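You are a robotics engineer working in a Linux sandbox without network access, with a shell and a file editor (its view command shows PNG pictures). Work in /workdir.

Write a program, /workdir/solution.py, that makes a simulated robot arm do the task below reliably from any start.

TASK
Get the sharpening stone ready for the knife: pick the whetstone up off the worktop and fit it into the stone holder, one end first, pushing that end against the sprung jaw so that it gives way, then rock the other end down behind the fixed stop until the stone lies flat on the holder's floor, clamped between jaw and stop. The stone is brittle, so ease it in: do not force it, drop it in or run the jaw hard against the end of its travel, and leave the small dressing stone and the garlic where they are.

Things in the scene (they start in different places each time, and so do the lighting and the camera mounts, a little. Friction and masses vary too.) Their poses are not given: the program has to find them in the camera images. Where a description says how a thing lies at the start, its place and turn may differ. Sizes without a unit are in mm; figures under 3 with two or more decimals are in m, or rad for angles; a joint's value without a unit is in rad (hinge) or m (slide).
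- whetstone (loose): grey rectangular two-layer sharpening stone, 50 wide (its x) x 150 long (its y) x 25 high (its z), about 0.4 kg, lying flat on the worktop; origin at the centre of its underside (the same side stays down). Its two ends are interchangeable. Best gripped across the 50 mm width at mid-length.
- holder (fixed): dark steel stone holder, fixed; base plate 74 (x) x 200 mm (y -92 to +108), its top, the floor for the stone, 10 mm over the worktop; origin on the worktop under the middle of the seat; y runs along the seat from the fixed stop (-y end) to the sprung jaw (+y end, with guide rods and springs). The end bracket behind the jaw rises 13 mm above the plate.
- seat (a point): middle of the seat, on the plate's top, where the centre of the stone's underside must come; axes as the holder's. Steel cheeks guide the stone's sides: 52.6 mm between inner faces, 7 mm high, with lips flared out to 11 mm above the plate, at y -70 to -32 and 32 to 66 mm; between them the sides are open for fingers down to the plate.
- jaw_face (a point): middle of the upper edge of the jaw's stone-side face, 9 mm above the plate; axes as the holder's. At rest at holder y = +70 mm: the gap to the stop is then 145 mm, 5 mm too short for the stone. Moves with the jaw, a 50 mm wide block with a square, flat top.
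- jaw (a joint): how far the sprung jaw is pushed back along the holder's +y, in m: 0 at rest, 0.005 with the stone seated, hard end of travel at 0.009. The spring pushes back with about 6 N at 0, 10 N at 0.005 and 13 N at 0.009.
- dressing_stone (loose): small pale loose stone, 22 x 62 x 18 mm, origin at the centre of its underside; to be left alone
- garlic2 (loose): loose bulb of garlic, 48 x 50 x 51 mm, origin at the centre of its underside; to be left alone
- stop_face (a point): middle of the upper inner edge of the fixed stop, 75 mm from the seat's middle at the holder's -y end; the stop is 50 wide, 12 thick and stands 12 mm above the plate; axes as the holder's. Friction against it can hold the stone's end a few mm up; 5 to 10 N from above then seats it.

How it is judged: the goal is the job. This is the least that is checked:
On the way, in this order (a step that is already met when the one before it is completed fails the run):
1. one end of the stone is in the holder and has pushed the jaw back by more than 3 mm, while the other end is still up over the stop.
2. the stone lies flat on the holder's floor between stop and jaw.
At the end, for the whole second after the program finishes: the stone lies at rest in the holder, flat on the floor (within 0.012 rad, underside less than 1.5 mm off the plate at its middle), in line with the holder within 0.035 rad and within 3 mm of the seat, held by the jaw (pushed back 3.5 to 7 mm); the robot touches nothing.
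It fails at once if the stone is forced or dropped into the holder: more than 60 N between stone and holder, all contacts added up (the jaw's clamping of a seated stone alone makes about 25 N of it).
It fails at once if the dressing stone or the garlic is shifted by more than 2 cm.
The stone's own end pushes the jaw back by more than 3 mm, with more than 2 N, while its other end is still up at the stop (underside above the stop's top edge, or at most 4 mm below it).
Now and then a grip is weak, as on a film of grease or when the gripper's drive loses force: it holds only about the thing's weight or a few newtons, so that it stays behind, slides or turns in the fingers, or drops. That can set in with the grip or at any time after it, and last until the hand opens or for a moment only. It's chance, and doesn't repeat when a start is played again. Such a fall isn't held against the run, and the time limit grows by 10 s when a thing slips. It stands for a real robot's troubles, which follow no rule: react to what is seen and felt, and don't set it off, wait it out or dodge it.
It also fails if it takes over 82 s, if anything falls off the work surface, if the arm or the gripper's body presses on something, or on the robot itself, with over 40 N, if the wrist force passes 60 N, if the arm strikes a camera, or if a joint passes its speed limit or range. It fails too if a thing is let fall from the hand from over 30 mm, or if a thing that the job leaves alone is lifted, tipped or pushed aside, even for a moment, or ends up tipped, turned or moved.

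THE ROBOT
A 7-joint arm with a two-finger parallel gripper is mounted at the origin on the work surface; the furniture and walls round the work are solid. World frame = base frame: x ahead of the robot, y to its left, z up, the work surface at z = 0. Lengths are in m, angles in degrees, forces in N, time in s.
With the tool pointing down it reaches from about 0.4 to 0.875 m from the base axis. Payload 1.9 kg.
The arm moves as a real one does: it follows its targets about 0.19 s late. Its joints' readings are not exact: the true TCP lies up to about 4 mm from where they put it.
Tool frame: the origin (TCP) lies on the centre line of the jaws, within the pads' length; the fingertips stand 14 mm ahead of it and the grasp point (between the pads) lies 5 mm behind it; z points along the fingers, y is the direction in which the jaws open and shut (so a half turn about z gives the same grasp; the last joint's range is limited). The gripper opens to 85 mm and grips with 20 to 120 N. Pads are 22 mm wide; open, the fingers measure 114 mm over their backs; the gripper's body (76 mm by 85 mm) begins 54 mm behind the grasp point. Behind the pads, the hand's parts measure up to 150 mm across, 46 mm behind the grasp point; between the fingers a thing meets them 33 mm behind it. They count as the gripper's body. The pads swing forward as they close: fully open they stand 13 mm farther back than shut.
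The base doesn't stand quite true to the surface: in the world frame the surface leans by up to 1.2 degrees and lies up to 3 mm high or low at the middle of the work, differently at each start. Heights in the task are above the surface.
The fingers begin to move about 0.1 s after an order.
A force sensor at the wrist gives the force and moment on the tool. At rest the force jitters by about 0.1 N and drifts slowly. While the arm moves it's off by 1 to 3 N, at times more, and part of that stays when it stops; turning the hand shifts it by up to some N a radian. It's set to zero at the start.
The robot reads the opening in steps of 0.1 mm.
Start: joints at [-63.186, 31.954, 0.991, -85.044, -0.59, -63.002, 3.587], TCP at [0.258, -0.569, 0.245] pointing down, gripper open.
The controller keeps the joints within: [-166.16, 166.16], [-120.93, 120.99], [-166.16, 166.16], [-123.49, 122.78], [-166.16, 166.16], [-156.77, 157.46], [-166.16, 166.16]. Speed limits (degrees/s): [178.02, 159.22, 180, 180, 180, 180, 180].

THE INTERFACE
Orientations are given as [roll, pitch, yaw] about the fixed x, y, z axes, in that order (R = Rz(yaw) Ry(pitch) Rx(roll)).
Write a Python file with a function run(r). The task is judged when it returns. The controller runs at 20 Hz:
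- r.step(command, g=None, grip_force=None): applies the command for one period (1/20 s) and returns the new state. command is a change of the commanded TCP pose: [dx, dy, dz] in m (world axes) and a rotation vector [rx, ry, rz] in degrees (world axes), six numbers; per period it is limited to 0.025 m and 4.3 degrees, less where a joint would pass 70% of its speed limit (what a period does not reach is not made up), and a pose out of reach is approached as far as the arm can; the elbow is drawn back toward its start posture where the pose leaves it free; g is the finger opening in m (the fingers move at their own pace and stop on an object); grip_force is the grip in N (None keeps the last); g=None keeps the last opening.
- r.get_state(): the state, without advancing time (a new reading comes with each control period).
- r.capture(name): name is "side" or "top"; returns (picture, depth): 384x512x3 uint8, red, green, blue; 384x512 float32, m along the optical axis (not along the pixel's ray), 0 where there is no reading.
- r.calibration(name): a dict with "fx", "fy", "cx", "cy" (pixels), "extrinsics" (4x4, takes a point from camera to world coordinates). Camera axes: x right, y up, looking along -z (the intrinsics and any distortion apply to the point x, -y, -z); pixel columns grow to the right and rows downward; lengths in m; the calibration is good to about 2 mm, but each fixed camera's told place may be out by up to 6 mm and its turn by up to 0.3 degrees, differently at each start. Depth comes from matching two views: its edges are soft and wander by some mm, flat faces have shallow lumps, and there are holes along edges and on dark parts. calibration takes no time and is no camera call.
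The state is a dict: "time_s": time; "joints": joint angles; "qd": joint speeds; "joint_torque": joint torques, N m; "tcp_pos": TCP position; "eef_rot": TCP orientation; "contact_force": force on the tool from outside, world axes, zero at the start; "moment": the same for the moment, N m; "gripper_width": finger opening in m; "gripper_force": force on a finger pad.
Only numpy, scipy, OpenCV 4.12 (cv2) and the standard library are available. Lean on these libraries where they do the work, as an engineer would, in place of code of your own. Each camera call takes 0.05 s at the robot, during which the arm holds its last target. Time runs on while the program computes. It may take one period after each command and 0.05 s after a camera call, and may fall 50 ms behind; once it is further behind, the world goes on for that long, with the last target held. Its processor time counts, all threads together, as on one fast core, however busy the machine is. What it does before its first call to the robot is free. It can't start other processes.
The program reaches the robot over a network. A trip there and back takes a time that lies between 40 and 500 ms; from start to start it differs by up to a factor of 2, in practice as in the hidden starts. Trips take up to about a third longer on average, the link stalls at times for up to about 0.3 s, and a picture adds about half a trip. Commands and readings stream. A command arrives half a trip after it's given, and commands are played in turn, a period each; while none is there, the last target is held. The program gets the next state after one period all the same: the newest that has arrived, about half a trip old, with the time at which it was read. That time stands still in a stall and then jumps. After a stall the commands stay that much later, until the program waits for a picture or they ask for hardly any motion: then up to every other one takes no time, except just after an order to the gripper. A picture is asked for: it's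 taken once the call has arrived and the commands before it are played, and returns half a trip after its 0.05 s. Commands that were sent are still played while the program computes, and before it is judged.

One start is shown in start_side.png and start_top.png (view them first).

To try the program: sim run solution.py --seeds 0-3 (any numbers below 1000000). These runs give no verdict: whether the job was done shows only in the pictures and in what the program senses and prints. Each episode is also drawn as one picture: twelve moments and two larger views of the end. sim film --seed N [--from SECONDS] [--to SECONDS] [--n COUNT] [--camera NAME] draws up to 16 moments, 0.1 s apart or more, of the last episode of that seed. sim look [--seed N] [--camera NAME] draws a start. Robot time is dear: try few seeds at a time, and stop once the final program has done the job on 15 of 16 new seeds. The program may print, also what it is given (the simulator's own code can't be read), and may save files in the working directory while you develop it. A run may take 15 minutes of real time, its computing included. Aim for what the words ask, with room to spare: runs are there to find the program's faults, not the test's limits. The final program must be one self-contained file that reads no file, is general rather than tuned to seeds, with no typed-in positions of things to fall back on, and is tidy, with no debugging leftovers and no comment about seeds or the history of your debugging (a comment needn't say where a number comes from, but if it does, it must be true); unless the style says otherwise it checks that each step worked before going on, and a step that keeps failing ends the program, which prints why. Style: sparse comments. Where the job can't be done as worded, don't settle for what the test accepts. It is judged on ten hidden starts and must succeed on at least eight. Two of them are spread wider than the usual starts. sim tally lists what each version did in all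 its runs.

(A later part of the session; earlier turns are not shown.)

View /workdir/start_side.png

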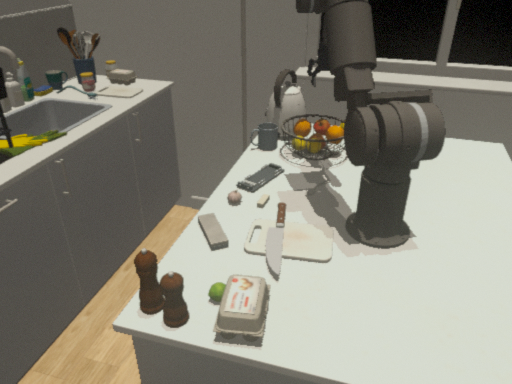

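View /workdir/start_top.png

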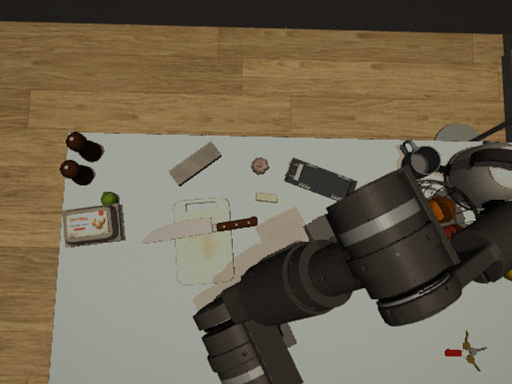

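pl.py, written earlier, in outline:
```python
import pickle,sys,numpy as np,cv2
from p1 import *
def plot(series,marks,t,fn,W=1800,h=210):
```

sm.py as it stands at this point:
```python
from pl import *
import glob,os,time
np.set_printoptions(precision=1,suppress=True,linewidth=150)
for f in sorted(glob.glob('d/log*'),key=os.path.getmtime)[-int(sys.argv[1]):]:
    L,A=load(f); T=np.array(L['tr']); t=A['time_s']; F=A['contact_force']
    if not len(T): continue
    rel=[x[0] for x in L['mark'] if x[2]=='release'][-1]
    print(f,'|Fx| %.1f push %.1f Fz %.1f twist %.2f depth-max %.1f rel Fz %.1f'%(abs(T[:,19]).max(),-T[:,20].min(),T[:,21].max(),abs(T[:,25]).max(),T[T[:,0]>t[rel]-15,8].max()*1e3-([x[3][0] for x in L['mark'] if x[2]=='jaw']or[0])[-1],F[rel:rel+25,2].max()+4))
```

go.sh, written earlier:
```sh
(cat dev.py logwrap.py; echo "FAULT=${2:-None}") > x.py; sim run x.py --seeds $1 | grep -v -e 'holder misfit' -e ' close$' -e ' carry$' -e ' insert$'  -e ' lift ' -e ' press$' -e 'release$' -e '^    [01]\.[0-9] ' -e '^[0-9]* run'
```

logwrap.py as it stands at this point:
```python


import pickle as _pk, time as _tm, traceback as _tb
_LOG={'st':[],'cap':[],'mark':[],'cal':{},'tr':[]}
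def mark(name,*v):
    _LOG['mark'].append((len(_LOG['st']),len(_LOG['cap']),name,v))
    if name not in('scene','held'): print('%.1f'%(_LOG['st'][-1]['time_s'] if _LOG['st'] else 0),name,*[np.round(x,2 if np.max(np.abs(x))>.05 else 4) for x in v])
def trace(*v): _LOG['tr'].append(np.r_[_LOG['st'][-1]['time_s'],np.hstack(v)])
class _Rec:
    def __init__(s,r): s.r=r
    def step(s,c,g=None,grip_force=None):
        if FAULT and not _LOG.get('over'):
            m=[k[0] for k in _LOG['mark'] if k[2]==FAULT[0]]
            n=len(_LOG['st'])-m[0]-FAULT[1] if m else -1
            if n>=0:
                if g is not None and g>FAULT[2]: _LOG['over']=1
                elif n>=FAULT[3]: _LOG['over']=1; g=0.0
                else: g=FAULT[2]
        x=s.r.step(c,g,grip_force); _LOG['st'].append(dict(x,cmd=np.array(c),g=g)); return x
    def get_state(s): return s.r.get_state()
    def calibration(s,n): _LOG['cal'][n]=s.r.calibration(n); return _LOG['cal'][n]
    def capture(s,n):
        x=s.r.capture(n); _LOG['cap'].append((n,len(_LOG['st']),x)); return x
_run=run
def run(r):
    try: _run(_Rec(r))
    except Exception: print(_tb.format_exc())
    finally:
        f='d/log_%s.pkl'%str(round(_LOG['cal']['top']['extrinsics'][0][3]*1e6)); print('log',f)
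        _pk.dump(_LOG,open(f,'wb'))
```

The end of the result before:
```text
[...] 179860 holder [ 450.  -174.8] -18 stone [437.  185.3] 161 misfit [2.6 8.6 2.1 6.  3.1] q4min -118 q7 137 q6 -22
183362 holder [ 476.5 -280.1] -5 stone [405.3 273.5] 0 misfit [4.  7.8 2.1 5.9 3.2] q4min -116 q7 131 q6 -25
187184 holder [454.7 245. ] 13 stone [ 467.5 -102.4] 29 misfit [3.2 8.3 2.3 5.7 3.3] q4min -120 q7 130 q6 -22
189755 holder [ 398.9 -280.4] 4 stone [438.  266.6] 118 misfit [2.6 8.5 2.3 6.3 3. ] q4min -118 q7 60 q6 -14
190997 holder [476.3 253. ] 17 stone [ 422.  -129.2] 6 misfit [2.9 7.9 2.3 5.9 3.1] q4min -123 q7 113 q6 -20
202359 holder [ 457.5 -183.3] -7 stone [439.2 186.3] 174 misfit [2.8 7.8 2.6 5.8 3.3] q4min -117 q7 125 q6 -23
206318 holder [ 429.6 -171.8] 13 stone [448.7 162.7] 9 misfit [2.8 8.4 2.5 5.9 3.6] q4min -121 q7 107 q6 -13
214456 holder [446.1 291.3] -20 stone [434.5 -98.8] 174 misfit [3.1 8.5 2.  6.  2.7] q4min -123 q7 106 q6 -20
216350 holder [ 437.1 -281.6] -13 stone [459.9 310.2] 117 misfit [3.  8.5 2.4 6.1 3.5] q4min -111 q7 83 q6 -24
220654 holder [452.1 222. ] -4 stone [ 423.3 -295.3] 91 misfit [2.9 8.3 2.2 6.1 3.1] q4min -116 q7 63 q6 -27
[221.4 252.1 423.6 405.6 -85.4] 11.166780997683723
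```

```bash
cd /workdir; cat > b3.py <<'E'
from pl import *
import glob
np.set_printoptions(precision=1,suppress=True,linewidth=200)
for f in ['162397','172881','190997','214456','206318']:
    L,A=load(f'd/log_{f}.pkl'); c=A['tcp_pos'][0]+np.cumsum(A['cmd'][:,:3],0); t=A['time_s']
    print(f,[(round(t[x[0]-1],1),x[2]) for x in L['mark'] if x[2] in('close','carry','insert','resync','press')])
    for i in np.nonzero(A['joints'][:,3]<-120.5)[0][::8][:9]:
        print('  ',round(t[i],1),'r z',np.r_[np.hypot(*A['tcp_pos'][i,:2]),A['tcp_pos'][i,2]]*1e3,'q',A['joints'][i],'err',(A['tcp_pos'][i]-c[i-5])*1e3)
    print('   end err',(A['tcp_pos']-c)[[x[0] for x in L['mark'] if x[2] in('close','insert')]].ravel()*1e3)
E
python3 b3.py
```

```text
162397 [(np.float64(7.2), 'close'), (np.float64(18.8), 'close'), (np.float64(30.5), 'close'), (np.float64(32.9), 'carry'), (np.float64(37.1), 'insert'), (np.float64(56.3), 'close'), (np.float64(58.5), 'carry'), (np.float64(61.5), 'insert'), (np.float64(79.2), 'press')]
   5.6 r z [451.5 156.6] q [ -36.    20.7    9.  -121.1   -4.9  -37.1  -58.5] err [6.6 1.  6.7]
   6.0 r z [448.3  64.6] q [ -29.4   32.4    0.7 -122.6   -0.9  -24.2  -63.1] err [3.4 1.7 6.6]
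   6.4 r z [445.2  59.5] q [ -28.6   33.2   -0.7 -122.5    0.8  -23.5  -64.4] err [-1.   0.5  1.5]
   6.8 r z [445.2  43.3] q [ -27.9   35.4   -1.7 -122.4    2.4  -21.5  -66. ] err [-1.3  0.5  0.4]
   7.2 r z [446.4  18.9] q [ -27.5   38.7   -2.3 -122.2    4.2  -18.5  -67.6] err [-0.6  0.   1. ]
   7.6 r z [447.5  19.1] q [ -27.2   38.8   -2.6 -122.     4.9  -18.5  -68.4] err [ 0.4 -0.5  1.1]
   8.0 r z [447.5  18.8] q [ -27.    38.9   -2.9 -121.9    5.5  -18.5  -68.9] err [ 0.4 -0.5  0.8]
   8.4 r z [447.8  18.8] q [ -26.8   39.    -3.2 -121.8    6.1  -18.6  -69.5] err [ 0.6 -0.7  0.9]
   8.7 r z [444.9  38.9] q [ -26.2   36.6   -4.1 -121.3    6.3  -21.9  -69.7] err [ -1.8   0.8 -10.7]
   end err [-0.  -0.3  1.2 -0.1 -0.3  1.  -0.1 -0.4  1.   0.4 -0.3  1.3  0.  -0.5  1.  -0.  -0.4  0.7]
172881 [(np.float64(7.1), 'close'), (np.float64(9.4), 'carry'), (np.float64(14.4), 'insert'), (np.float64(36.4), 'press')]
   5.3 r z [445.9 145.3] q [ -31.1   22.3    3.5 -121.1   -1.1  -34.9    7.5] err [ 6.8 -0.2 16.4]
   5.7 r z [442.2  64.1] q [ -27.    32.6   -1.9 -122.5    4.2  -23.8    2.3] err [3.5 1.2 6.1]
   6.1 r z [440.1  59.7] q [ -26.6   33.3   -2.8 -122.5    5.3  -23.2    1.3] err [ 0.1 -0.1  1.7]
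   6.5 r z [439.3  53.6] q [ -26.3   34.1   -3.3 -122.5    6.3  -22.5    0.4] err [-0.7  0.2  1.8]
   6.9 r z [439.1  21. ] q [ -26.1   38.4   -3.5 -122.5    8.4  -18.5   -1.7] err [-1.4  0.4  2.1]
   7.3 r z [439.6  19.1] q [ -26.1   38.7   -3.6 -122.5    8.9  -18.1   -2.2] err [-1.1 -0.1  1.1]
   7.7 r z [440.7  18.9] q [ -26.    38.7   -3.7 -122.4    9.2  -18.1   -2.5] err [ 0.  -0.3  0.8]
   8.1 r z [441.   19.1] q [ -25.9   38.8   -3.8 -122.3    9.5  -18.1   -2.7] err [ 0.2 -0.4  1. ]
   8.5 r z [438.2  25.3] q [ -25.5   38.1   -4.3 -122.1    9.6  -19.7   -2.8] err [-2.2  1.  -8.9]
   end err [-0.8  0.4  0.9 -0.5 -0.8  1.2]
190997 [(np.float64(8.6), 'close'), (np.float64(10.9), 'carry'), (np.float64(15.0), 'insert'), (np.float64(33.2), 'press')]
   6.9 r z [445.7 168.7] q [ -22.4   19.2   12.9 -120.9   -6.5  -40.7 -101.9] err [ 4.6  2.3 20.9]
   7.3 r z [442.8  64.6] q [ -13.7   32.3    2.2 -122.7   -3.4  -25.9 -105.8] err [1.4 2.  8.4]
   7.7 r z [439.6  57.7] q [ -12.6   33.3    0.4 -122.6   -1.5  -24.9 -107.4] err [-2.4  0.3  1.6]
   8.1 r z [441.8  44.9] q [ -11.7   35.2   -0.8 -122.2    0.3  -23.3 -109. ] err [-0.1 -0.2  3.8]
   8.5 r z [440.9  17.4] q [ -11.    38.9   -1.8 -122.1    2.2  -19.9 -110.9] err [-0.7 -0.1  1.2]
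   8.9 r z [442.2  17.4] q [ -10.7   39.    -2.3 -121.9    3.1  -19.8 -111.8] err [ 0.5 -0.4  1.2]
   9.3 r z [442.4  17. ] q [ -10.4   39.2   -2.7 -121.8    3.9  -19.8 -112.5] err [ 0.7 -0.5  0.9]
   9.7 r z [442.6  17.2] q [ -10.1   39.3   -3.1 -121.6    4.5  -19.9 -113.2] err [ 0.9 -0.5  1. ]
   10.1 r z [440.3  40.9] q [  -9.5   36.5   -3.9 -121.1    4.8  -23.7 -113.4] err [-1.4  0.  -6.6]
   end err [-0.1 -0.3  1.2  0.2 -0.4  1. ]
214456 [(np.float64(8.9), 'close'), (np.float64(19.9), 'close'), (np.float64(22.4), 'carry'), (np.float64(26.7), 'insert'), (np.float64(45.4), 'press')]
   7.0 r z [449.4 147.5] q [ -18.2   21.7   12.3 -121.3   -6.3  -37.8  -85.6] err [ 4.   3.  23.6]
   7.4 r z [448.1  69.9] q [ -11.9   31.4    4.6 -122.5   -4.6  -26.7  -88.2] err [ 2.2  1.8 14.2]
   7.8 r z [443.6  57.2] q [ -10.5   33.2    2.4 -122.5   -2.4  -25.2  -90.1] err [-2.8  0.4  1.6]
   8.2 r z [446.2  56.5] q [  -9.7   33.6    1.3 -121.9   -1.1  -25.2  -91.3] err [-0.2 -0.2  0.8]
   8.6 r z [446.5  46.7] q [  -8.9   35.     0.2 -121.7    0.4  -24.   -92.7] err [ 0.4 -0.4 16. ]
   9.0 r z [445.4  17.3] q [  -8.2   38.9   -0.7 -121.7    2.1  -20.4  -94.4] err [-0.5 -0.2  1.6]
   9.4 r z [446.4  16.9] q [  -7.8   39.    -1.2 -121.5    3.1  -20.2  -95.3] err [ 0.5 -0.4  1.3]
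   9.8 r z [446.5  16.6] q [  -7.5   39.2   -1.7 -121.3    3.9  -20.2  -96.1] err [ 0.5 -0.5  0.9]
   10.2 r z [446.8  16.6] q [  -7.2   39.3   -2.1 -121.1    4.6  -20.3  -96.8] err [ 0.8 -0.5  0.9]
   end err [-0.5 -0.2  1.6 -0.1 -0.4  1.1 -0.1 -0.6  0.1]
206318 [(np.float64(9.4), 'close'), (np.float64(11.8), 'carry'), (np.float64(16.2), 'insert'), (np.float64(34.7), 'press')]
   15.1 r z [468.3  90.9] q [   6.8   36.4  -21.6 -121.1   -4.1  -19.    70.1] err [ 0.  -1.   1.3]
   15.5 r z [468.9  87.4] q [   6.7   36.9  -21.6 -121.1   -4.1  -18.4   69.8] err [ 0.6 -1.4  6.3]
   15.9 r z [467.2  61.3] q [   3.9   39.2  -19.1 -121.4   -2.3  -16.2   67.9] err [-0.4 -0.8  2.5]
   16.3 r z [466.8  59.7] q [   3.7   39.4  -19.  -121.4   -1.6  -16.    67.3] err [-0.5 -0.2  0.9]
   16.7 r z [465.9  57.5] q [   3.7   39.6  -19.  -121.4   -1.1  -15.9   66.9] err [-1.4  0.3  0. ]
   17.1 r z [465.5  56.5] q [   4.    39.9  -19.3 -121.4   -0.6  -15.7   66.5] err [-2.   0.1  0.6]
   17.5 r z [467.5  55.4] q [   4.2   40.2  -19.5 -121.2   -0.2  -15.4   66.2] err [-0.2 -0.2  1.1]
   17.9 r z [467.8  53.7] q [   4.3   40.5  -19.6 -121.1    0.2  -15.2   65.9] err [ 0.1 -0.3  1.2]
   18.3 r z [467.4  52. ] q [   4.4   40.7  -19.7 -121.1    0.6  -15.    65.6] err [-0.2 -0.4  1.2]
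   end err [ 1.9  0.4  6.5 -0.4 -0.4  1.3]
```

```bash
cd /workdir; python3 - <<'E'
s=open('dev.py').read()
s=s[:s.index('def run(r)')]+'''
def run(r):
    arm=Arm(r); r.calibration('top')
    arm.move(raised(arm.target,.07),from_polar(np.r_[.5,-.2,.3,-1.2,0,0,0]))
    for lean,z,rs in((0,.06,(.45,.43,.415,.40,.385)),(.2,.06,(.5,.48,.46,.44)),(-.1,.06,(.42,.40,.385))):
        for rad in rs:
            T=from_polar(np.r_[rad,-.2,z,-1.2,0,0,0]); p=T[:3,3].copy(); T=pose(rotvec=-lean*np.r_[np.sin(.2),np.cos(.2),0])@T; T[:3,3]=p
            arm.move(T,speed=.2); arm.wait(1.0)
            print(lean,rad,np.round((arm.tool()-T)[:3,3]*1e3,1),np.round(np.degrees(turn_between(T,arm.tool())),1),np.round(arm.state['joints']))
        arm.target=arm.tool()
'''
open('e3.py','w').write(s)
E
(cat e3.py logwrap.py; echo FAULT=None) > x.py; cp d/log_220654.pkl d/keep1.pk; sim run x.py --seeds 1; cat > b4.py <<'E'
from pl import *
import glob
from scipy.optimize import least_squares
P=[];Z=[];Q=[]
for f in glob.glob('d/log*'):
    L,A=load(f); m=(A['joints'][:,3]<-112)&(A['tcp_pos'][:,2]<.12)
    if m.any(): P.append(A['tcp_pos'][m]);Z.append(Rotation.from_euler('xyz',A['eef_rot'][m],degrees=True).as_matrix()[:,:,2]);Q.append(A['joints'][m])
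P,Z,Q=np.vstack(P),np.vstack(Z),np.vstack(Q)
def f(c):
    W=P-c[0]*Z; return np.hypot(W[:,0],W[:,1])+c[1]*P[:,2]-(c[2]+c[3]*(Q[:,3]+122.5))
r=least_squares(f,[.3,0,.43,.005]); print(r.x*1e3,r.fun.std()*1e3,np.percentile(r.fun,[1,99])*1e3, np.corrcoef(r.fun,Q[:,2])[0,1])
E
python3 b4.py; mv d/log_220654.pkl d/reach.pk; mv d/keep1.pk d/log_220654.pkl
```

```text
seed 1: ran (21.67 s)
  peaks (forces smoothed over 0.04 s; joint_speed as a share of its limit): {'wrist_N': 1.24, 'joint_speed': 0.41}
  printed:
    0 0.45 [-1.9 -0.1  0.4] [-0.1  0.1 -0. ] [  -4.   34.   -4. -120.    5.  -26.   69.]
    0 0.43 [ 0.1 -0.3  0.9] [-0.1 -0.  -0. ] [  -2.   34.   -6. -122.    8.  -24.   65.]
    0 0.415 [ 0.1 -0.4  1. ] [-0.1 -0.  -0. ] [   1.   34.  -10. -123.   14.  -24.   59.]
    0 0.4 [ 0.2 -0.5  1. ] [-0.1 -0.  -0. ] [   5.   35.  -16. -123.   22.  -24.   52.]
    0 0.385 [-0.1 -0.4  0.9] [-0.1 -0.  -0. ] [   9.   37.  -22. -123.   31.  -25.   43.]
    0.2 0.5 [0.3 0.2 0.1] [-0. -0.  0.] [   5.   38.  -18. -116.   34.  -18.   40.]
    0.2 0.48 [ 0.2  0.1 -0.2] [-0.  0.  0.] [   5.   37.  -17. -119.   35.  -17.   39.]
    0.2 0.46 [0.4 0.1 0.2] [-0. -0.  0.] [   5.   36.  -17. -122.   38.  -15.   36.]
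    0.2 0.44 [0.7 0.2 0.6] [-0.  -0.1  0. ] [   6.   36.  -20. -123.   46.  -15.   28.]
    -0.1 0.42 [ 0.   0.  -0.3] [0.  0.1 0. ] [  12.   43.  -28. -113.   32.  -38.   43.]
    -0.1 0.4 [-0.4 -0.2 -0.5] [-0.   0.1  0. ] [  12.   42.  -28. -116.   32.  -36.   43.]
    -0.1 0.385 [-0.4  0.2 -0.7] [0.  0.1 0. ] [  12.   41.  -28. -118.   32.  -35.   42.]
    log d/log_220654.pkl
seed 1 drawn, picture: /workdir/pics/film_30_1.png
1 run
[153.42341241 127.87567094 436.23654072   6.8189973 ] 12.51954334342129 [-41.54428334  33.19827841] 0.6899246897660949
```

```bash
cd /workdir; cat > dev.py <<'E'
"""Pick up the whetstone and ease it into its spring-jaw holder, jaw end first."""
import cv2
import numpy as np
from scipy.ndimage import map_coordinates
from scipy.optimize import minimize
from scipy.spatial.transform import Rotation

cv2.setNumThreads(1)

MM = 0.001
PERIOD = 0.05
LAG = 6  # periods from a command to its effect in the readings
TIME_LIMIT = 82.0
ATTEMPTS = 6


def box(x0, x1, y0, y1, z0, z1):
    return np.array([[x0, y0, z0], [x1, y1, z1]]) * MM


STONE = box(-25, 25, -75, 75, 0, 25)
HAND = [box(-62, -25, -18, 18, 0, 60), box(25, 62, -18, 18, 0, 60), box(-75, 75, -42, 42, 50, 300)]
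PLATE = box(-37, 37, -92, 108, 0, 10)
STOP = box(-25, 25, -87, -75, 10, 22)
JAW = box(-25, 25, 70, 84, 10, 19)
BRACKET = box(-30, 30, 100, 108, 10, 23)
CHEEKS = [box(*x, *y, 10, 20) for x in ((-33, -27), (27, 33)) for y in ((-70, -32), (32, 66))]
HOLDER = [PLATE, STOP, JAW, BRACKET] + CHEEKS
HALF_WIDTH, HALF_LENGTH, THICKNESS = STONE[1]
FLOOR = PLATE[1, 2]
NOSE = np.array([0, HALF_LENGTH, 8 * MM])  # where the stone's leading end meets the jaw
JAW_SEATED, JAW_PUSH = 5.2 * MM, 6.8 * MM  # the jaw's travel ends at 9 mm
TILT = np.radians(15.5)

SENSOR_BEHIND_TCP = 0.178
TIPS_AHEAD_OF_TCP = 14 * MM
GRASP_HEIGHT = 18 * MM  # TCP over the stone's underside
OPENING = 76 * MM
GRIP, LOOSE_GRIP = 70.0, 20.0
CARRY_HEIGHT, TRAVEL_HEIGHT = 0.095, 0.32

WORK_CENTRE = np.array([0.45, 0.0, 0.0])
CELL = 3 * MM
MAP_X = np.arange(0.15, 0.75, CELL)
MAP_Y = np.arange(-0.6, 0.6, CELL)


class Failure(Exception):
    """A step did not work."""


# ---------------------------------------------------------------- geometry

def pose(xyz=(0, 0, 0), rotvec=(0, 0, 0)):
    T = np.eye(4)
    T[:3, :3] = Rotation.from_rotvec(rotvec).as_matrix()
    T[:3, 3] = xyz
    return T


def apply(T, points):
    return np.asarray(points) @ T[:3, :3].T + T[:3, 3]


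def inv(T):
    return np.linalg.inv(T)


def rotvec_of(T):
    return Rotation.from_matrix(T[:3, :3]).as_rotvec()


def half_turn(T):
    return T @ pose(rotvec=(0, 0, np.pi))


def raised(T, height):
    return pose((0, 0, height)) @ T


def tool_down(xyz, yaw):
    return pose(xyz, (0, 0, yaw)) @ pose(rotvec=(np.pi, 0, 0))


def heading(T):
    return np.arctan2(T[1, 0], T[0, 0])


def azimuth(T):
    return np.arctan2(T[1, 3], T[0, 3])


def wrist_turn(tool):
    return (heading(tool) - azimuth(tool) + np.pi) % (2 * np.pi) - np.pi


def to_polar(tool):
    """Radius, azimuth, height, wrist turn and lean: blending these swings round the base."""
    lean = rotvec_of(tool @ inv(tool_down((0, 0, 0), heading(tool))))
    return np.r_[np.hypot(*tool[:2, 3]), azimuth(tool), tool[2, 3], wrist_turn(tool), lean]


def from_polar(q):
    T = pose(rotvec=q[4:]) @ tool_down((0, 0, 0), q[1] + q[3])
    T[:3, 3] = q[0] * np.cos(q[1]), q[0] * np.sin(q[1]), q[2]
    return T


def beyond(value, threshold):
    return value - np.clip(value, -threshold, threshold)


def fit_plane(points, tolerances):
    """Robust fit of z = a x + b y + c; returns the plane as a pose over the origin."""
    A = np.c_[points[:, :2], np.ones(len(points))]
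    keep = np.ones(len(points), bool)
    for tolerance in tolerances:
        coef = np.linalg.lstsq(A[keep], points[keep, 2], rcond=None)[0]
        keep = np.abs(A @ coef - points[:, 2]) < tolerance
    return pose((0, 0, coef[2]), (np.arctan(coef[1]), -np.arctan(coef[0]), 0))


def hidden(points, eye, boxes):
    """Which points have one of the boxes between them and the eye."""
    rays = eye - points
    rays /= np.linalg.norm(rays, axis=1, keepdims=True)
    blocked = np.zeros(len(points), bool)
    for b in boxes:
        t = (b[:, None, :] - points) / (rays + 1e-12)
        blocked |= t.max(0).min(1) > np.maximum(t.min(0).max(1), 0) + 0.2 * MM
    return blocked


# ---------------------------------------------------------------- vision

class View:
    """Several frames from one camera, averaged."""

    def __init__(self, r, name, frames, camera_pose=None):
        self.cal = r.calibration(name)
        self.pose = np.array(self.cal["extrinsics"]) if camera_pose is None else camera_pose
        images, depths = map(np.array, zip(*(r.capture(name) for _ in range(frames))))
        self.image = images.mean(0, dtype=np.float32)
        self.depth = depths.sum(0) / np.maximum((depths > 0).sum(0), 1)

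    def points(self):
        c = self.cal
        v, u = np.nonzero(self.depth > 0)
        d = self.depth[v, u]
        return apply(self.pose, np.c_[(u - c["cx"]) / c["fx"] * d, (c["cy"] - v) / c["fy"] * d, -d])

    def project(self, points):
        c = self.cal
        p = apply(inv(self.pose), points)
        return np.stack([c["cx"] - c["fx"] * p[..., 0] / p[..., 2],
                         c["cy"] + c["fy"] * p[..., 1] / p[..., 2]], -1)

    def worktop(self):
        p = self.points()[::3] - WORK_CENTRE
        p = p[(np.abs(p) < (0.45, 0.6, 0.03)).all(1)]
        return pose(WORK_CENTRE) @ fit_plane(p, np.array([12, 8, 5, 4, 4]) * MM)

    def top_face(self, T):
        """The plane seen over the middle of a stone-sized footprint at T, in T's frame."""
        p = apply(inv(T), self.points())
        return fit_plane(p[(np.abs(p) < (15 * MM, 62 * MM, 0.1)).all(1)], np.array([10, 6, 5]) * MM)

    def height_map(self):
        """Heights on the map grid; cells that are not seen count as bare worktop."""
        p = self.points()
        ij = np.rint((p[:, :2] - (MAP_X[0], MAP_Y[0])) / CELL).astype(int)
        shape = (len(MAP_X), len(MAP_Y))
        ok = ((ij >= 0) & (ij < shape)).all(1) & (p[:, 2] > -0.02) & (p[:, 2] < 0.2)
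        cells = np.ravel_multi_index(ij[ok].T, shape)
        total, count = (
            cv2.GaussianBlur(np.bincount(cells, w, np.prod(shape)).reshape(shape), (0, 0), 0.7)
            for w in (p[ok, 2], np.ones(len(cells))))
        return np.where(count > 0.03, total / np.maximum(count, 0.03), 0)


def footprint(stone, margin):
    cells = np.stack(np.meshgrid(MAP_X, MAP_Y, stone[2, 3], indexing="ij"), -1)[:, :, 0]
    return (np.abs(apply(inv(stone), cells)[..., :2]) < STONE[1, :2] + margin).all(-1)


def match_shape(heights, boxes, turn):
    """Planar pose at which the boxes best explain the height map, and the rms misfit."""
    lo, hi = boxes[0][0, :2] - 12 * MM, boxes[0][1, :2] + 12 * MM
    half = int(np.hypot(*np.maximum(-lo, hi)) / CELL) + 1
    grid = np.stack(np.mgrid[-half:half + 1, -half:half + 1], -1) * CELL
    image = np.pad(np.clip(heights / MM, -5, 45).astype(np.float32), half)
    least, best = np.inf, None
    for yaw in np.radians(np.arange(0, turn, 5)):
        local = grid @ pose(rotvec=(0, 0, yaw))[:2, :2]
        model = np.zeros(grid.shape[:2], np.float32)
        for b in boxes:
            model[((local > b[0, :2]) & (local < b[1, :2])).all(-1)] = b[1, 2] / MM
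        model = cv2.GaussianBlur(model, (0, 0), 1.0)
        mask = ((local > lo) & (local < hi)).all(-1).astype(np.float32)
        cost, _, (j, i), _ = cv2.minMaxLoc(cv2.matchTemplate(image, model, cv2.TM_SQDIFF, mask=mask) / mask.sum())
        if cost < least:
            least, best = cost, pose((MAP_X[i], MAP_Y[j], 0), (0, 0, yaw))
    return best, np.sqrt(max(least, 0)) * MM


def visible_edges(boxes, occluders, eye):
    """Short pieces of the boxes' edges that the eye sees, as (piece, sample, xyz)."""
    pieces = []
    for b in boxes:
        for axis in range(3):
            count = max(1, round((b[1, axis] - b[0, axis]) / (15 * MM)))
            along = np.linspace(*b[:, axis], 6 * count + 2)[1:-1]
            for i, j in np.ndindex(2, 2):
                line = np.empty((len(along), 3))
                line[:, axis], line[:, axis - 1], line[:, axis - 2] = along, b[i, axis - 1], b[j, axis - 2]
                pieces.extend(line.reshape(count, 6, 3))
    pieces = np.array(pieces)
    return pieces[~hidden(pieces.reshape(-1, 3), eye, occluders).reshape(-1, 6).any(1)]


def fit_edges(view, start, boxes, occluders, steps, reach):
    """Refine x, y and optionally yaw so that the boxes' edges lie on the picture's edges.

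    steps gives the search step for each of these, reach the number of steps to either side.
    """
    zoom = 4
    pieces = visible_edges(boxes, occluders, apply(inv(start), view.pose[:3, 3]))
    uv = view.project(apply(start, pieces))
    corner = np.maximum(uv.min((0, 1)).astype(int) - 12, 0)
    end = uv.max((0, 1)).astype(int) + 12
    crop = view.image[corner[1]:end[1], corner[0]:end[0]].mean(-1)
    crop = cv2.resize(crop, None, fx=zoom, fy=zoom, interpolation=cv2.INTER_CUBIC)
    gradients = [cv2.Sobel(crop, cv2.CV_32F, *order) for order in ((1, 0), (0, 1))]
    along = uv[:, -1] - uv[:, 0]
    length = np.linalg.norm(along, axis=1)
    tangent = along / length[:, None]

    def moved(x):
        dx, dy, yaw = np.pad(x * steps, (0, 3 - len(x)))
        return start @ pose((dx, dy, 0), (0, 0, yaw))

    def cost(x):
        u, v = ((view.project(apply(moved(x), pieces)) - corner + 0.5) * zoom - 0.5).T
        gu, gv = (map_coordinates(g, (v, u), order=1).mean(0) for g in gradients)
        contrast = np.abs(gu * tangent[:, 1] - gv * tangent[:, 0])
        return -np.average(np.sqrt(contrast + 3), weights=length)

    x = min(np.array(list(np.ndindex(*(2 * n + 1 for n in reach))), float) - reach, key=cost)
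    simplex = np.vstack([x, x + 0.5 * np.eye(len(x))])
    return moved(minimize(cost, x, method="Nelder-Mead",
                          options={"initial_simplex": simplex, "xatol": 0.03, "fatol": 1.0}).x)


def locate_stone(top, heights, tolerance):
    stone, misfit = match_shape(heights, [STONE], 180)
    mark('stone misfit', misfit)
    if misfit > tolerance:
        raise Failure("the stone is not to be seen lying on its broad face")
    face = top.top_face(stone)
    if face[2, 3] > THICKNESS + 3 * MM:  # it lies on something
        pitch, roll, _ = rotvec_of(face)
        roll *= abs(roll) > np.radians(6)
        stone = stone @ pose(face[:3, 3], (pitch, roll, 0)) @ pose((0, 0, -THICKNESS))
    return fit_edges(top, stone, [STONE], [STONE], (2 * MM, 2 * MM, 0.025), (2, 2, 2))


class Scene:
    """World poses of the seat and the stone. The views work in the worktop's frame."""

    def __init__(self, r):
        self.r = r
        top, side = View(r, "top", 3), View(r, "side", 2)
        planes = [top.worktop(), side.worktop()]
        for view, plane in zip((top, side), planes):
            view.pose = pose(WORK_CENTRE) @ inv(plane) @ view.pose

        heights = top.height_map()
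        holder, misfit = match_shape(heights, HOLDER, 360)
        mark('holder misfit', misfit)
        if misfit > 5 * MM:
            raise Failure("the holder is not to be seen")
        outline = [PLATE, STOP, JAW]
        holder = fit_edges(top, holder, outline, HOLDER, (2 * MM, 2 * MM, 0.02), (2, 2, 2))
        stone = locate_stone(top, heights, 7 * MM)
        self.background = np.where(footprint(stone, 10 * MM), 0, heights)
        floor = top.top_face(raised(holder, FLOOR))
        self.floor_error = pose(floor[:3, 3], rotvec_of(floor) * (1, 0, 0))

        # Each camera's told place is a little out: meet in the middle.
        from_side = fit_edges(side, holder, outline, HOLDER, (2 * MM, 2 * MM), (11, 11))
        half_way = pose((from_side - holder)[:3, 3] / 2)
        height = np.clip(np.mean([p[2, 3] for p in planes]), -3 * MM, 3 * MM)
        lean = np.mean([rotvec_of(p) for p in planes], 0)
        self.to_world = pose(WORK_CENTRE + (0, 0, height), lean) @ pose(-WORK_CENTRE) @ half_way
        self.top_pose, self.side_pose = top.pose, inv(half_way @ half_way) @ side.pose
        self.seat = self.to_world @ raised(holder, FLOOR)
        self.stone = self.to_world @ stone
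        self.seat_felt = False
        mark('scene', np.eye(4), self.seat, self.stone, self.to_world, self.side_pose)

    def recalibrate(self, offset):
        """Shift the seat and all that the cameras place from now on."""
        self.to_world, self.seat = pose(offset) @ self.to_world, pose(offset) @ self.seat

    def find_stone(self):
        top = View(self.r, "top", 3, self.top_pose)
        new = np.minimum(top.height_map() - self.background, THICKNESS)
        self.stone = self.to_world @ locate_stone(top, new, 10 * MM)
        T = inv(self.seat) @ self.stone
        if np.linalg.norm(T[:2, 3]) > 40 * MM:
            return
        T = inv(self.floor_error) @ (T if T[1, 1] > 0 else half_turn(T))  # the depth's lumps stay put
        pitch, roll, yaw = rotvec_of(T)
        if abs(T[0, 3]) < 9 * MM and T[2, 3] < 8.5 * MM and max(abs(roll), abs(yaw)) < np.radians(5):
            T = pose((0, *T[1:3, 3]), (pitch, 0, 0))  # between the cheeks, so in line with them
        self.stone = self.seat @ T

    def sight_held_stone(self, expected):
        """Check the stone's place in the hand, and use it to take out the cameras' error at the seat."""
        side = View(self.r, "side", 2, self.side_pose)
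        stone = inv(self.to_world) @ expected
        mark('held', stone, side.pose, self.seat)
        p = apply(inv(stone), side.points()) - (0, 0, THICKNESS)
        p = p[(np.abs(p) < (45 * MM, 60 * MM, 20 * MM)).all(1) & (np.abs(p[:, 1]) > 15 * MM)]
        heights = p[np.abs(p[:, 0]) < 16 * MM, 2]
        mark('top', len(heights), np.percentile(heights, (25, 50, 75)) * 1e3 if len(heights) else 0)
        if len(heights) < 15 or abs(np.median(heights)) > 11 * MM:
            raise Failure("the stone has slid in the fingers")
        face = p[np.abs(p[:, 2] - np.percentile(heights, 50, method="nearest")) < 5 * MM]
        start = stone @ pose((np.mean(np.percentile(face[:, 0], (5, 95))), 0, 0))
        found = fit_edges(side, start, [STONE], [STONE] + HAND, (1.5 * MM, 3 * MM), (4, 5))

        # The picture says little along the line of sight: keep only what lies across it.
        across = np.cross((side.pose - stone)[:3, 3], (0, 0, 1))
        across /= np.linalg.norm(across)
        mark('across', (inv(stone) @ start)[0, 3] * 1e3, *((found - stone)[:3, 3] @ across * across @ self.seat[:3, :2] * 1e3))
        if not self.seat_felt:
            self.recalibrate(across * ((stone - found)[:3, 3] @ across))

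    def stone_is_in(self, rear_height):
        """Whether the stone lies between stop and jaw, its end at the stop no higher than this."""
        T = inv(self.seat) @ self.stone
        rear, front = sorted(apply(T, [(0, -HALF_LENGTH, 0), (0, HALF_LENGTH, 0)]), key=lambda p: p[1])
        mark('seat error', T[:3, 3] * 1e3, rear * 1e3, front * 1e3)
        return np.abs([rear[0], front[0], T[1, 3], front[2]]).max() < 5.5 * MM and abs(rear[2]) < rear_height


# ---------------------------------------------------------------- motion

class Arm:
    def __init__(self, r):
        self.r = r
        self.state = r.get_state()
        self.target = self.tool()
        self.rest = self.wrench()
        self.stalled = False
        self.holding = False

    def tool(self):
        turn = Rotation.from_euler("xyz", self.state["eef_rot"], degrees=True)
        return pose(self.state["tcp_pos"], turn.as_rotvec())

    def wrench(self):
        return np.r_[self.state["contact_force"], self.state["moment"]]

    def bearing(self):
        """Upward force on the tool, over the resting one."""
        return (self.wrench() - self.rest)[2]

    def step(self, target=None, opening=None, grip=None):
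        target = self.target if target is None else target
        command = np.r_[(target - self.target)[:3, 3], np.degrees(rotvec_of(target @ inv(self.target)))]
        before = self.state["time_s"]
        self.state, self.target = self.r.step(command, opening, grip), target
        self.stalled = self.state["time_s"] == before
        if self.holding and self.state["gripper_width"] < 44 * MM:
            self.holding = False
            raise Failure("the stone has left the fingers")

    def dt(self):
        """Time by which a guarded move may advance: none while the link is stalled."""
        return 0.0 if self.stalled else PERIOD

    def wait(self, seconds, opening=None, grip=None):
        """Hold still; returns the mean wrench over the last readings."""
        readings = []
        while len(readings) < round(seconds / PERIOD):
            self.step(None, opening, grip)
            if not self.stalled:
                readings.append(self.wrench())
        return np.mean(readings[-5:], 0)

    def move(self, *waypoints, speed=0.45, opening=None):
        """Smooth move past the waypoints; each leg starts as the one before it slows down."""
        turn_rate, acceleration = 1.25, 1.5
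        nodes = np.array([to_polar(T) for T in (self.target, *waypoints)])
        legs = np.diff(nodes, axis=0)
        radii = np.maximum(nodes[1:, 0], nodes[:-1, 0])
        length = np.linalg.norm([legs[:, 0], legs[:, 1] * radii, legs[:, 2]], axis=0)
        turn = np.hypot(legs[:, 1] + legs[:, 3], np.linalg.norm(legs[:, 4:], axis=1))
        spans = np.max([1.5 * length / speed, 1.5 * turn / turn_rate, np.sqrt(6 * length / acceleration)], 0)
        spans = np.maximum(spans, 0.3)
        starts = np.r_[0, np.cumsum(spans[:-1] - 0.35 * np.minimum(spans[1:], spans[:-1]))]
        for t in np.arange(PERIOD, starts[-1] + spans[-1] + PERIOD, PERIOD):
            u = np.clip((t - starts) / spans, 0, 1)
            self.step(from_polar(nodes[0] + u * u * (3 - 2 * u) @ legs), opening)

    def settle(self):
        """Wait in free space for the arm to arrive, and note the resting wrench."""
        for _ in range(3):
            for pause in (0.5, 0.25, 0.25, 0.25):
                self.rest = self.wait(pause)
                if np.linalg.norm((self.tool() - self.target)[:3, 3]) < 3 * MM:
                    return self.rest
            goal, self.target = self.target, self.tool()  # the controller has left some motion out
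            mark('resync', goal[:3, 3] - self.target[:3, 3])
            self.move(goal, speed=0.1)
        raise Failure("the arm cannot reach its target")

    def creep(self, done, rate, distance):
        """Go straight up or down until done; False if the distance is used up first."""
        while not done():
            if distance <= 0:
                return False
            distance -= abs(rate) * self.dt()
            self.step(raised(self.target, rate * self.dt()))
        return True

    def ease_grip(self, opening):
        """Open slowly: a grip that lets go at once jolts the stone against what it lies on."""
        for g in np.arange(self.state["gripper_width"], opening, 0.15 * MM):
            self.step(opening=g)

    def release(self):
        """Let go and lift the fingers clear."""
        if self.holding:
            self.holding = False
            self.step(self.tool())
            self.ease_grip(2 * HALF_WIDTH + 0.5 * MM)
        self.wait(0.4, OPENING)
        self.move(raised(self.target, 0.035), speed=0.08)

    def stand_aside(self):
        """Rise and swing to the left, out of the top camera's view of what was under the hand."""
        q = to_polar(self.target)
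        over = np.r_[q[:2], TRAVEL_HEIGHT, q[3], 0, 0, 0]
        aside = np.r_[0.55, max(q[1] + np.radians(65), np.radians(45)), TRAVEL_HEIGHT, q[3], 0, 0, 0]
        self.move(from_polar(over), from_polar(aside))


class Insertion:
    """Steers the held stone's nose in the seat's frame, by the measured pose and wrench.

    The joints stick for some mm whenever they reverse under load. The stone therefore goes in
    steeply and is rocked down all the while it slides forward, so that the wrist moves one way.
    """

    def __init__(self, arm, seat, grip, level_rest, tilted_rest):
        self.arm, self.seat = arm, seat
        self.tool_in_nose = pose(-NOSE) @ grip
        self.rests = level_rest, tilted_rest
        self.goal = self.nose(arm.target)
        self.history = [self.goal.copy()] * LAG
        self.trim = np.zeros(6)
        self.jaw = None  # the nose's y at which it met the jaw
        self.sense()

    def nose(self, tool):
        T = inv(self.seat) @ tool @ inv(self.tool_in_nose)
        return np.r_[T[:3, 3], rotvec_of(T)]

    def sense(self):
        tool = self.arm.tool()
        self.at = self.nose(tool)
        self.tilt, self.tilt_goal = -np.degrees([self.at[3], self.goal[3]])
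        level, tilted = self.rests
        wrench = self.arm.wrench() - level - (level - tilted) * self.at[3] / TILT
        self.force, moment = wrench.reshape(2, 3) @ self.seat[:3, :3]
        sensor = apply(inv(self.seat) @ tool, (0, 0, -SENSOR_BEHIND_TCP))
        moment = moment + np.cross(sensor - self.at[:3], self.force)
        self.push = -self.force[1]
        self.rear = -moment[0] / (2 * HALF_LENGTH)  # upward forces at the two ends
        self.front = self.force[2] - self.rear
        self.sideways = self.force[0] + moment[1] / HALF_WIDTH  # points away from a cheek that is touched
        self.twist = moment[2] - HALF_LENGTH * self.force[0]
        trace(self.goal, self.at, self.trim, self.force, self.rear, self.front, self.sideways, self.twist)

    def step(self, forward=0.0, up=0.0, rock=0.0):
        """One period at the given rates (mm/s, degrees/s), giving way to the cheeks."""
        dt = self.arm.dt()
        self.goal[1:4] += dt * np.array([forward * MM, up * MM, np.radians(rock)])
        self.history.append(self.goal.copy())
        gain = 0.4 if self.jaw is None else np.array([0.5, 1.5, 1.2, 1.2, 0.7, 0.5])
        rate = gain * (self.history[-LAG] - self.at)
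        rate[0] += np.clip(0.7 * beyond(self.force[0], 1.5), -6, 6) * MM
        rate[5] += np.radians(0.5 * beyond(self.twist, 0.3))
        limit = np.array([10 * MM, 5 * MM, 4 * MM, 0.01, 0.01, 0.02])
        self.trim = np.clip(self.trim + dt * rate, -limit, limit)
        q = self.goal + self.trim
        self.arm.step(self.seat @ pose(q[:3], q[3:]) @ self.tool_in_nose)
        self.sense()
        if np.linalg.norm(self.force) > 32:
            raise Failure("the stone is jammed")

    def feel(self):
        """Mean lateral force, upward force and sideways cue over a short pause."""
        felt = []
        for _ in range(4):
            self.step()
            felt.append((self.force[0], self.force[2], self.sideways))
        return np.mean(felt, 0)

    def rocking(self, rate):
        """The rate, slowed as the rear end meets something."""
        return rate * np.clip(1 - beyond(self.rear, 2) / 5, 0, 1)

    def riding(self):
        """Upward rate that keeps the nose off the floor; the jaw's friction does not count."""
        return np.clip(0.4 * (self.front - 3 - 0.45 * self.push), 0, 2)

    def touch_floor(self):
        """Lower the nose between the cheeks, stepping aside from whatever is met before the floor."""
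        for _ in range(8):
            while self.force[2] - 0.3 * abs(self.force[0]) < 1.7:
                if self.at[2] < NOSE[2] - 7 * MM:
                    raise Failure("the holder's floor is not felt")
                self.step(up=-4, rock=-0.1)
            x, y, z = self.at[:3]
            z += max(self.force[2] - 2, 0) / 6 * MM  # the hand yields about this much
            self.goal[2] = z
            across, load, sideways = self.feel()
            mark('touch', (z - NOSE[2]) * 1e3, x * 1e3, across, load, sideways)
            if load < 1.5:
                self.goal[0] = self.at[0]
                continue
            on_flare = abs(across) > 0.45 * load
            if z - NOSE[2] < (2 * MM if on_flare else 5.5 * MM):
                self.goal[0], self.goal[2] = self.at[0] + np.clip(0.3 * across, -1, 1) * MM, z + 1.5 * MM
                return
            if on_flare:
                self.goal[0] = x + np.sign(across) * 2 * MM
            elif abs(sideways) > 0.45 * load:  # on top of a lip
                self.goal[:3] = x + np.sign(sideways) * 4 * MM, y - 1 * MM, z + 0.5 * MM
            elif y > 53 * MM:  # on top of the jaw
                self.goal[1:3] = y - 7 * MM, z + 0.5 * MM
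            else:
                break
            for _ in range(25):
                self.step()
                if self.force[2] < 1.5 and np.linalg.norm(self.at[:2] - self.goal[:2]) < 1.5 * MM:
                    break
        raise Failure("the stone's end does not get down between the cheeks")

    def push_jaw(self):
        def advance(forward, up):
            self.step(forward, up, self.rocking(1.5) * (self.tilt_goal > 6.5))

        for i in range(40):
            if self.force[2] < 3.5:
                break
            advance(0, 1.0 * (i > 12))
        while self.push - 0.35 * (max(self.force[2], 0) + abs(self.force[0])) < 3:
            if self.goal[1] > 85 * MM:
                raise Failure("the jaw is not felt")
            advance(5, self.riding())
        self.jaw = self.at[1] + 0.2 * MM
        mark('jaw', self.jaw * 1e3, self.tilt, self.at[0] * 1e3)
        while self.goal[1] < self.jaw + JAW_PUSH and self.push < 15:
            advance(4, self.riding())
        for _ in range(20):
            if self.at[1] > self.jaw + JAW_PUSH - 0.8 * MM or self.push > 15:
                break
            advance(0, self.riding())
        mark('pushed', self.push, self.tilt)
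        if self.push < 7.5:
            raise Failure("the stone slides in the fingers instead of pushing the jaw")

    def rock_past_stop(self):
        blocked = 0
        while self.tilt > 2.5:
            if self.push < 4.5:
                raise Failure("the jaw has pushed the stone back in the fingers")
            blocked += self.rear > 3
            if blocked > 60 or self.tilt_goal < 0:
                raise Failure("the stone's end does not go down behind the stop")
            if self.push - 0.5 * max(self.rear, 0) > 14.5:  # the jaw is at the end of its travel
                forward = -2.0
            else:
                on_stop = self.rear - abs(self.force[0]) > 2.5
                forward = 1.5 * (on_stop and self.goal[1] < self.jaw + JAW_PUSH + 1.3 * MM)
            self.step(forward, self.riding(), self.rocking(np.interp(self.tilt_goal, (5, 7), (1.5, 2.4))))
        mark('past', blocked, self.push, (self.at[1] - self.jaw) * 1e3, self.at[0] * 1e3)

    def lay_flat(self):
        """Rock on down to the floor while letting the jaw bring the stone up against the stop."""
        def ease(rock):
            slack = self.tilt < 1.5 and self.goal[1] > self.jaw + JAW_SEATED and self.push > 7
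            self.step(-2.5 * slack, 0, rock)

        for _ in range(130):
            landed = self.tilt < 1.2 and self.rear - 0.3 * abs(self.force[0]) > 2.5
            if landed or self.force[2] > 14 or self.tilt_goal < -3:
                break
            ease(self.rocking(np.interp(self.tilt_goal, (1, 2.2), (0.8, 1.5))))
        self.goal[3] = self.at[3]
        for _ in range(15):
            if self.push < 7 or self.at[1] < self.jaw + JAW_SEATED + 0.7 * MM:
                break
            ease(0)
        mark('down', self.tilt, (self.at[1] - self.jaw) * 1e3, self.at[0] * 1e3, self.force, self.rear)

    def back_off(self):
        """Go back until the spring's load is off the hand."""
        for _ in range(40):
            if self.push < 3:
                break
            self.step(forward=-5)


# ---------------------------------------------------------------- the job

def pick(arm, scene):
    """Grip the stone and lift it; returns the tool's pose in the stone's frame, +y being the leading end."""
    grip = tool_down((0, 0, GRASP_HEIGHT), np.pi / 2)
    grip = min((grip, half_turn(grip)), key=lambda g: abs(wrist_turn(scene.seat @ g)))
    ends = [s for s in (scene.stone, half_turn(scene.stone)) if abs(wrist_turn(s @ grip)) < np.radians(130)]
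    stone = min(ends, key=lambda s: abs(wrist_turn(s @ grip) - wrist_turn(scene.seat @ grip)))
    tool = stone @ grip
    arm.move(raised(tool, TRAVEL_HEIGHT - tool[2, 3]), tool @ pose((0, 0, -0.04)), opening=OPENING)
    arm.settle()
    arm.move(tool, speed=0.1)
    arm.wait(0.3)

    # The pads swing forward as they close, so the firm grip waits until the stone hangs in them.
    mark('close')
    for opening in np.linspace(OPENING, 44 * MM, 14):
        arm.step(opening=opening, grip=LOOSE_GRIP)
    arm.wait(0.3, 0.0)
    if abs(arm.state["gripper_width"] - 2 * HALF_WIDTH) > 4 * MM:
        raise Failure("the fingers have not closed on the stone's width")
    grip[2, 3] = (inv(stone) @ arm.tool())[2, 3]
    mark('lift', grip[2, 3] * 1e3, arm.state["gripper_width"] * 1e3)
    if not arm.creep(lambda: arm.bearing() < -1.5, 0.012, 0.014):
        raise Failure("the stone stays behind")
    arm.holding = True
    arm.wait(0.2, grip=GRIP)
    arm.move(raised(tool, CARRY_HEIGHT - tool[2, 3]), speed=0.17)
    load = arm.wait(0.55) - arm.rest
    arm.rest = arm.rest + load
    if load[2] > -2:
        raise Failure("the stone's weight is not felt")

    # The weight's moment tells how far from mid-length the grip is.
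    R = stone[:3, :3]
    force, moment = load.reshape(2, 3) @ R
    lever = SENSOR_BEHIND_TCP + grip[2, 3] - THICKNESS / 2
    grip[1, 3] = (lever * load[2] * R[2, 1] - moment[0]) / force[2]
    mark('weight', force, grip[1, 3] * 1e3)
    scene.recalibrate(-0.5 * grip[1, 3] * R[:, 1])
    if abs(grip[1, 3]) > 17 * MM:
        raise Failure("the grip is too far from the stone's middle")
    return grip


def carry(arm, scene, grip):
    """Bring the stone over the seat, sight it, and tilt it ready to go in."""
    def holding_at(height, tilt):
        return scene.seat @ pose((0, 59 * MM, height + NOSE[2]), (-tilt, 0, 0)) @ pose(-NOSE) @ grip

    mark('carry')
    arm.move(holding_at(0.065, 0))
    level_rest = arm.settle()
    scene.sight_held_stone(arm.tool() @ inv(grip))
    arm.move(holding_at(0.035, TILT + 0.03))
    arm.move(holding_at(0.016, TILT), speed=0.05)
    return Insertion(arm, scene.seat, grip, level_rest, arm.settle())


def set_down(arm, floor):
    """Lower the stone, free to swivel in a loose grip, until both its ends are borne."""
    def borne():
        force, moment = (arm.wrench() - arm.rest).reshape(2, 3) @ arm.tool()[:3, :3]
        rocking = moment[1] - SENSOR_BEHIND_TCP * force[0]
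        return -force[2] - abs(rocking) / HALF_LENGTH > 3 or arm.bearing() > 16

    mark('set down')
    arm.step(grip=LOOSE_GRIP)
    arm.ease_grip(2 * HALF_WIDTH - 0.4 * MM)
    height = arm.target[2, 3] - GRASP_HEIGHT - floor
    if not arm.creep(lambda: arm.bearing() > 10, -0.025, height - 0.027):
        arm.creep(borne, -0.0035, min(height, 0.027) + 0.004)


def fit(arm, scene):
    """One attempt from picking the stone up to letting it go; a failed one puts it down first."""
    insertion = None
    floor = scene.stone[2, 3]
    try:
        grip = pick(arm, scene)
        floor = scene.seat[2, 3]
        insertion = carry(arm, scene, grip)
        mark('insert')
        insertion.touch_floor()
        scene.recalibrate(insertion.goal[0] * scene.seat[:3, 0])
        scene.seat_felt = True
        insertion.push_jaw()
        insertion.rock_past_stop()
        insertion.lay_flat()
    except Failure:
        mark('FAIL')
        if arm.holding and insertion:
            insertion.back_off()
        if arm.holding:
            set_down(arm, floor)
        raise
    finally:
        mark('release')
        arm.release()


def press(arm, scene):
    """Seat the stone with the shut fingertips."""
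    tool = scene.seat @ tool_down((0, -8 * MM, THICKNESS + TIPS_AHEAD_OF_TCP), np.pi / 2)
    tool = min((tool, half_turn(tool)), key=lambda T: abs(wrist_turn(T) - wrist_turn(arm.target)))
    mark('press')
    arm.step(opening=0.0, grip=LOOSE_GRIP)
    arm.move(raised(tool, max(0.022, arm.target[2, 3] - tool[2, 3])), raised(tool, 0.016))
    arm.move(raised(tool, 0.008), speed=0.025)
    arm.settle()
    if not arm.creep(lambda: arm.bearing() > 1.5, -0.0026, 0.02):
        raise Failure("the fingertips do not find the stone")
    mark('tips', (arm.tool()[2, 3] - tool[2, 3]) * 1e3)
    arm.wait(0.3)
    if not arm.creep(lambda: arm.bearing() > 10, -0.0008, 0.007):
        raise Failure("the stone gives no resistance")
    arm.wait(0.3)
    mark('pressed', arm.bearing(), (arm.tool()[2, 3] - tool[2, 3]) * 1e3)


def seat_stone(r):
    arm = Arm(r)
    arm.move(pose((0, 0, TRAVEL_HEIGHT - arm.target[2, 3]), (0, 0, -0.33)) @ arm.target)
    scene = Scene(r)
    for _ in range(ATTEMPTS):
        try:
            if not scene.stone_is_in(9 * MM):
                fit(arm, scene)
            press(arm, scene)
            pressed = True
        except Failure as failure:
            print(f"Looking again: {failure}.")
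            pressed = False
        if pressed and arm.state["time_s"] > TIME_LIMIT - 7:
            arm.move(raised(arm.target, 0.04))
            return "The stone is pressed home; no time is left for a last look."
        arm.stand_aside()
        scene.find_stone()
        if pressed and scene.stone_is_in(4 * MM):
            return "The stone is seated."
    raise Failure(f"the stone is not seated after {ATTEMPTS} attempts")


def run(r):
    try:
        print(seat_stone(r))
    except Failure as failure:
        print(f"Giving up: {failure}.")
E
sh go.sh 18-21 | grep -v drawn; python3 sm.py 4; sh go.sh 22 "('carry',22,.056,8)"
```

```text
seed 18: ran (43.99 s, 1.35 s of it while the program computed)
  peaks (forces smoothed over 0.04 s; joint_speed as a share of its limit): {'wrist_N': 14.13, 'joint_speed': 0.35}
  printed:
    10.2 weight [-0.36  0.06 -4.25] -0.33
    14.1 top 145 [0.55 1.41 2.31]
    14.1 across 0.8 4.93 2.03
    20.8 touch -1.19 0.16 -0.62 6.07 4.01
    23.2 jaw 64.89 12.81 -0.18
    24.5 pushed 11.59 10.91
    28.8 past 0 10.77 7.06 -0.1
    31.9 down -0.49 5.74 -0.23 [-3.62 -3.96  8.42] 4.53
    37.5 tips 4.23
    39.0 pressed 14.1 3.29
    41.8 stone misfit 0.0029
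    41.8 seat error [ 0.   -0.32 -0.17] [  0.   -75.32  -0.98] [-0.   74.68  0.63]
    The stone is seated.
    log d/log_146837.pkl
seed 19: ran (41.11 s, 1.3 s of it while the program computed)
  peaks (forces smoothed over 0.04 s; joint_speed as a share of its limit): {'wrist_N': 22.64, 'joint_speed': 0.3}
  printed:
    10.4 weight [ 0.1  -0.39 -4.16] 7.25
    12.8 top 155 [-0.59  0.08  1.01]
    12.8 across -2.45 1.06 0.46
    19.2 touch 1.85 -0.0196 -2.74 3.5 -0.95
    19.8 jaw 58.65 15.89 -0.26
    21.7 pushed 10.62 12.62
    27.0 past 1 11.54 7.0 -0.55
    28.1 down 1.47 7.73 -0.65 [  2.37 -15.4   20.48] 13.94
    34.4 tips 2.48
    36.0 pressed 10.17 1.33
    38.8 stone misfit 0.0028
    38.8 seat error [-0.    2.12  0.61] [ -0.   -72.87  -0.57] [-0.   77.11  1.8 ]
    The stone is seated.
    log d/log_164529.pkl
seed 20: ran (45.92 s, 1.23 s of it while the program computed)
  peaks (forces smoothed over 0.04 s; joint_speed as a share of its limit): {'wrist_N': 17.25, 'joint_speed': 0.36}
  printed:
    11.5 weight [-0.26 -0.14 -2.5 ] -7.53
    13.6 top 231 [-2.34 -1.5  -0.62]
    13.6 across 1.37 2.18 0.29
    20.1 touch 0.89 -0.78 -8.44 5.0 -10.28
    23.5 jaw 71.11 11.36 -0.84
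    24.9 pushed 11.97 9.4
    28.7 past 0 12.82 6.79 -1.37
    31.8 down -0.28 4.87 -1.46 [  0.5  -10.57   5.08] 2.74
    40.2 tips -2.06
    40.8 pressed 11.67 -2.33
    43.6 stone misfit 0.0025
    43.6 seat error [ 0.   -0.36 -0.13] [  0.   -75.34  -1.59] [-0.   74.63  1.33]
    The stone is seated.
    log d/log_188822.pkl
seed 21: ran (46.11 s, 1.31 s of it while the program computed)
  peaks (forces smoothed over 0.04 s; joint_speed as a share of its limit): {'wrist_N': 23.9, 'joint_speed': 0.4}
  printed:
    12.6 weight [-0.13 -0.19 -2.89] 7.09
    15.0 top 61 [-3.86 -3.03 -2.3 ]
    15.0 across -1.64 3.85 2.35
    21.2 touch 1.27 0.0363 -0.25 3.88 0.79
    22.9 jaw 62.93 13.77 0.06
    24.3 pushed 11.13 11.55
    29.0 past 0 12.06 6.77 0.26
    32.2 down -0.64 5.49 -0.09 [  1.28 -10.31   5.12] 3.39
    40.3 tips -2.24
    40.9 pressed 11.89 -2.61
    44.0 stone misfit 0.0024
    44.0 seat error [-0.   -1.1   0.43] [ -0.   -76.1    0.37] [-0.   73.9   0.48]
    The stone is seated.
    log d/log_222159.pkl
d/log_222159.pkl |Fx| 13.7 push 12.6 Fz 6.4 twist 0.30 depth-max 6.9 rel Fz 13.9
d/log_188822.pkl |Fx| 14.7 push 13.5 Fz 5.7 twist 0.78 depth-max 8.3 rel Fz 12.6
d/log_164529.pkl |Fx| 9.3 push 15.4 Fz 21.0 twist 0.67 depth-max 7.9 rel Fz 20.7
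d/log_146837.pkl |Fx| 8.4 push 12.4 Fz 8.4 twist 0.79 depth-max 7.3 rel Fz 10.1
seed 22: ran (64.49 s, 1.94 s of it while the program computed)
  peaks (forces smoothed over 0.04 s; joint_speed as a share of its limit): {'wrist_N': 31.97, 'joint_speed': 0.38}
  printed:
    10.1 weight [-0.11  0.18 -2.72] 3.9
    12.1 FAIL
    Looking again: the stone has left the fingers.
    15.9 stone misfit 0.0029
    15.9 seat error [ -57.1  -346.85  -10.  ] [  -6.4  -402.12  -10.  ] [-107.8  -291.59  -10.  ]
    24.6 weight [ 0.16 -0.12 -2.7 ] -1.08
    28.3 top 218 [-2.16 -1.3   0.34]
    28.3 across -0.25 1.87 0.41
    36.3 touch -5.39 0.11 -0.51 8.9 1.47
    41.1 jaw 79.79 10.36 1.9
    42.5 pushed 12.67 8.36
    44.6 FAIL
    Looking again: the stone is jammed.
    49.6 stone misfit 0.0026
    49.6 seat error [ 0.   -0.04  0.74] [ -0.   -75.04   1.43] [0.000e+00 7.495e+01 6.000e-02]
    58.9 tips -1.97
    59.5 pressed 18.16 -2.17
    62.3 stone misfit 0.0027
    62.3 seat error [ 0.   -0.19  0.31] [ -0.   -75.19   1.26] [ 0.   74.8  -0.64]
    The stone is seated.
    log d/log_212157.pkl
seed 22 drawn, picture: /workdir/pics/film_35_22.png
```

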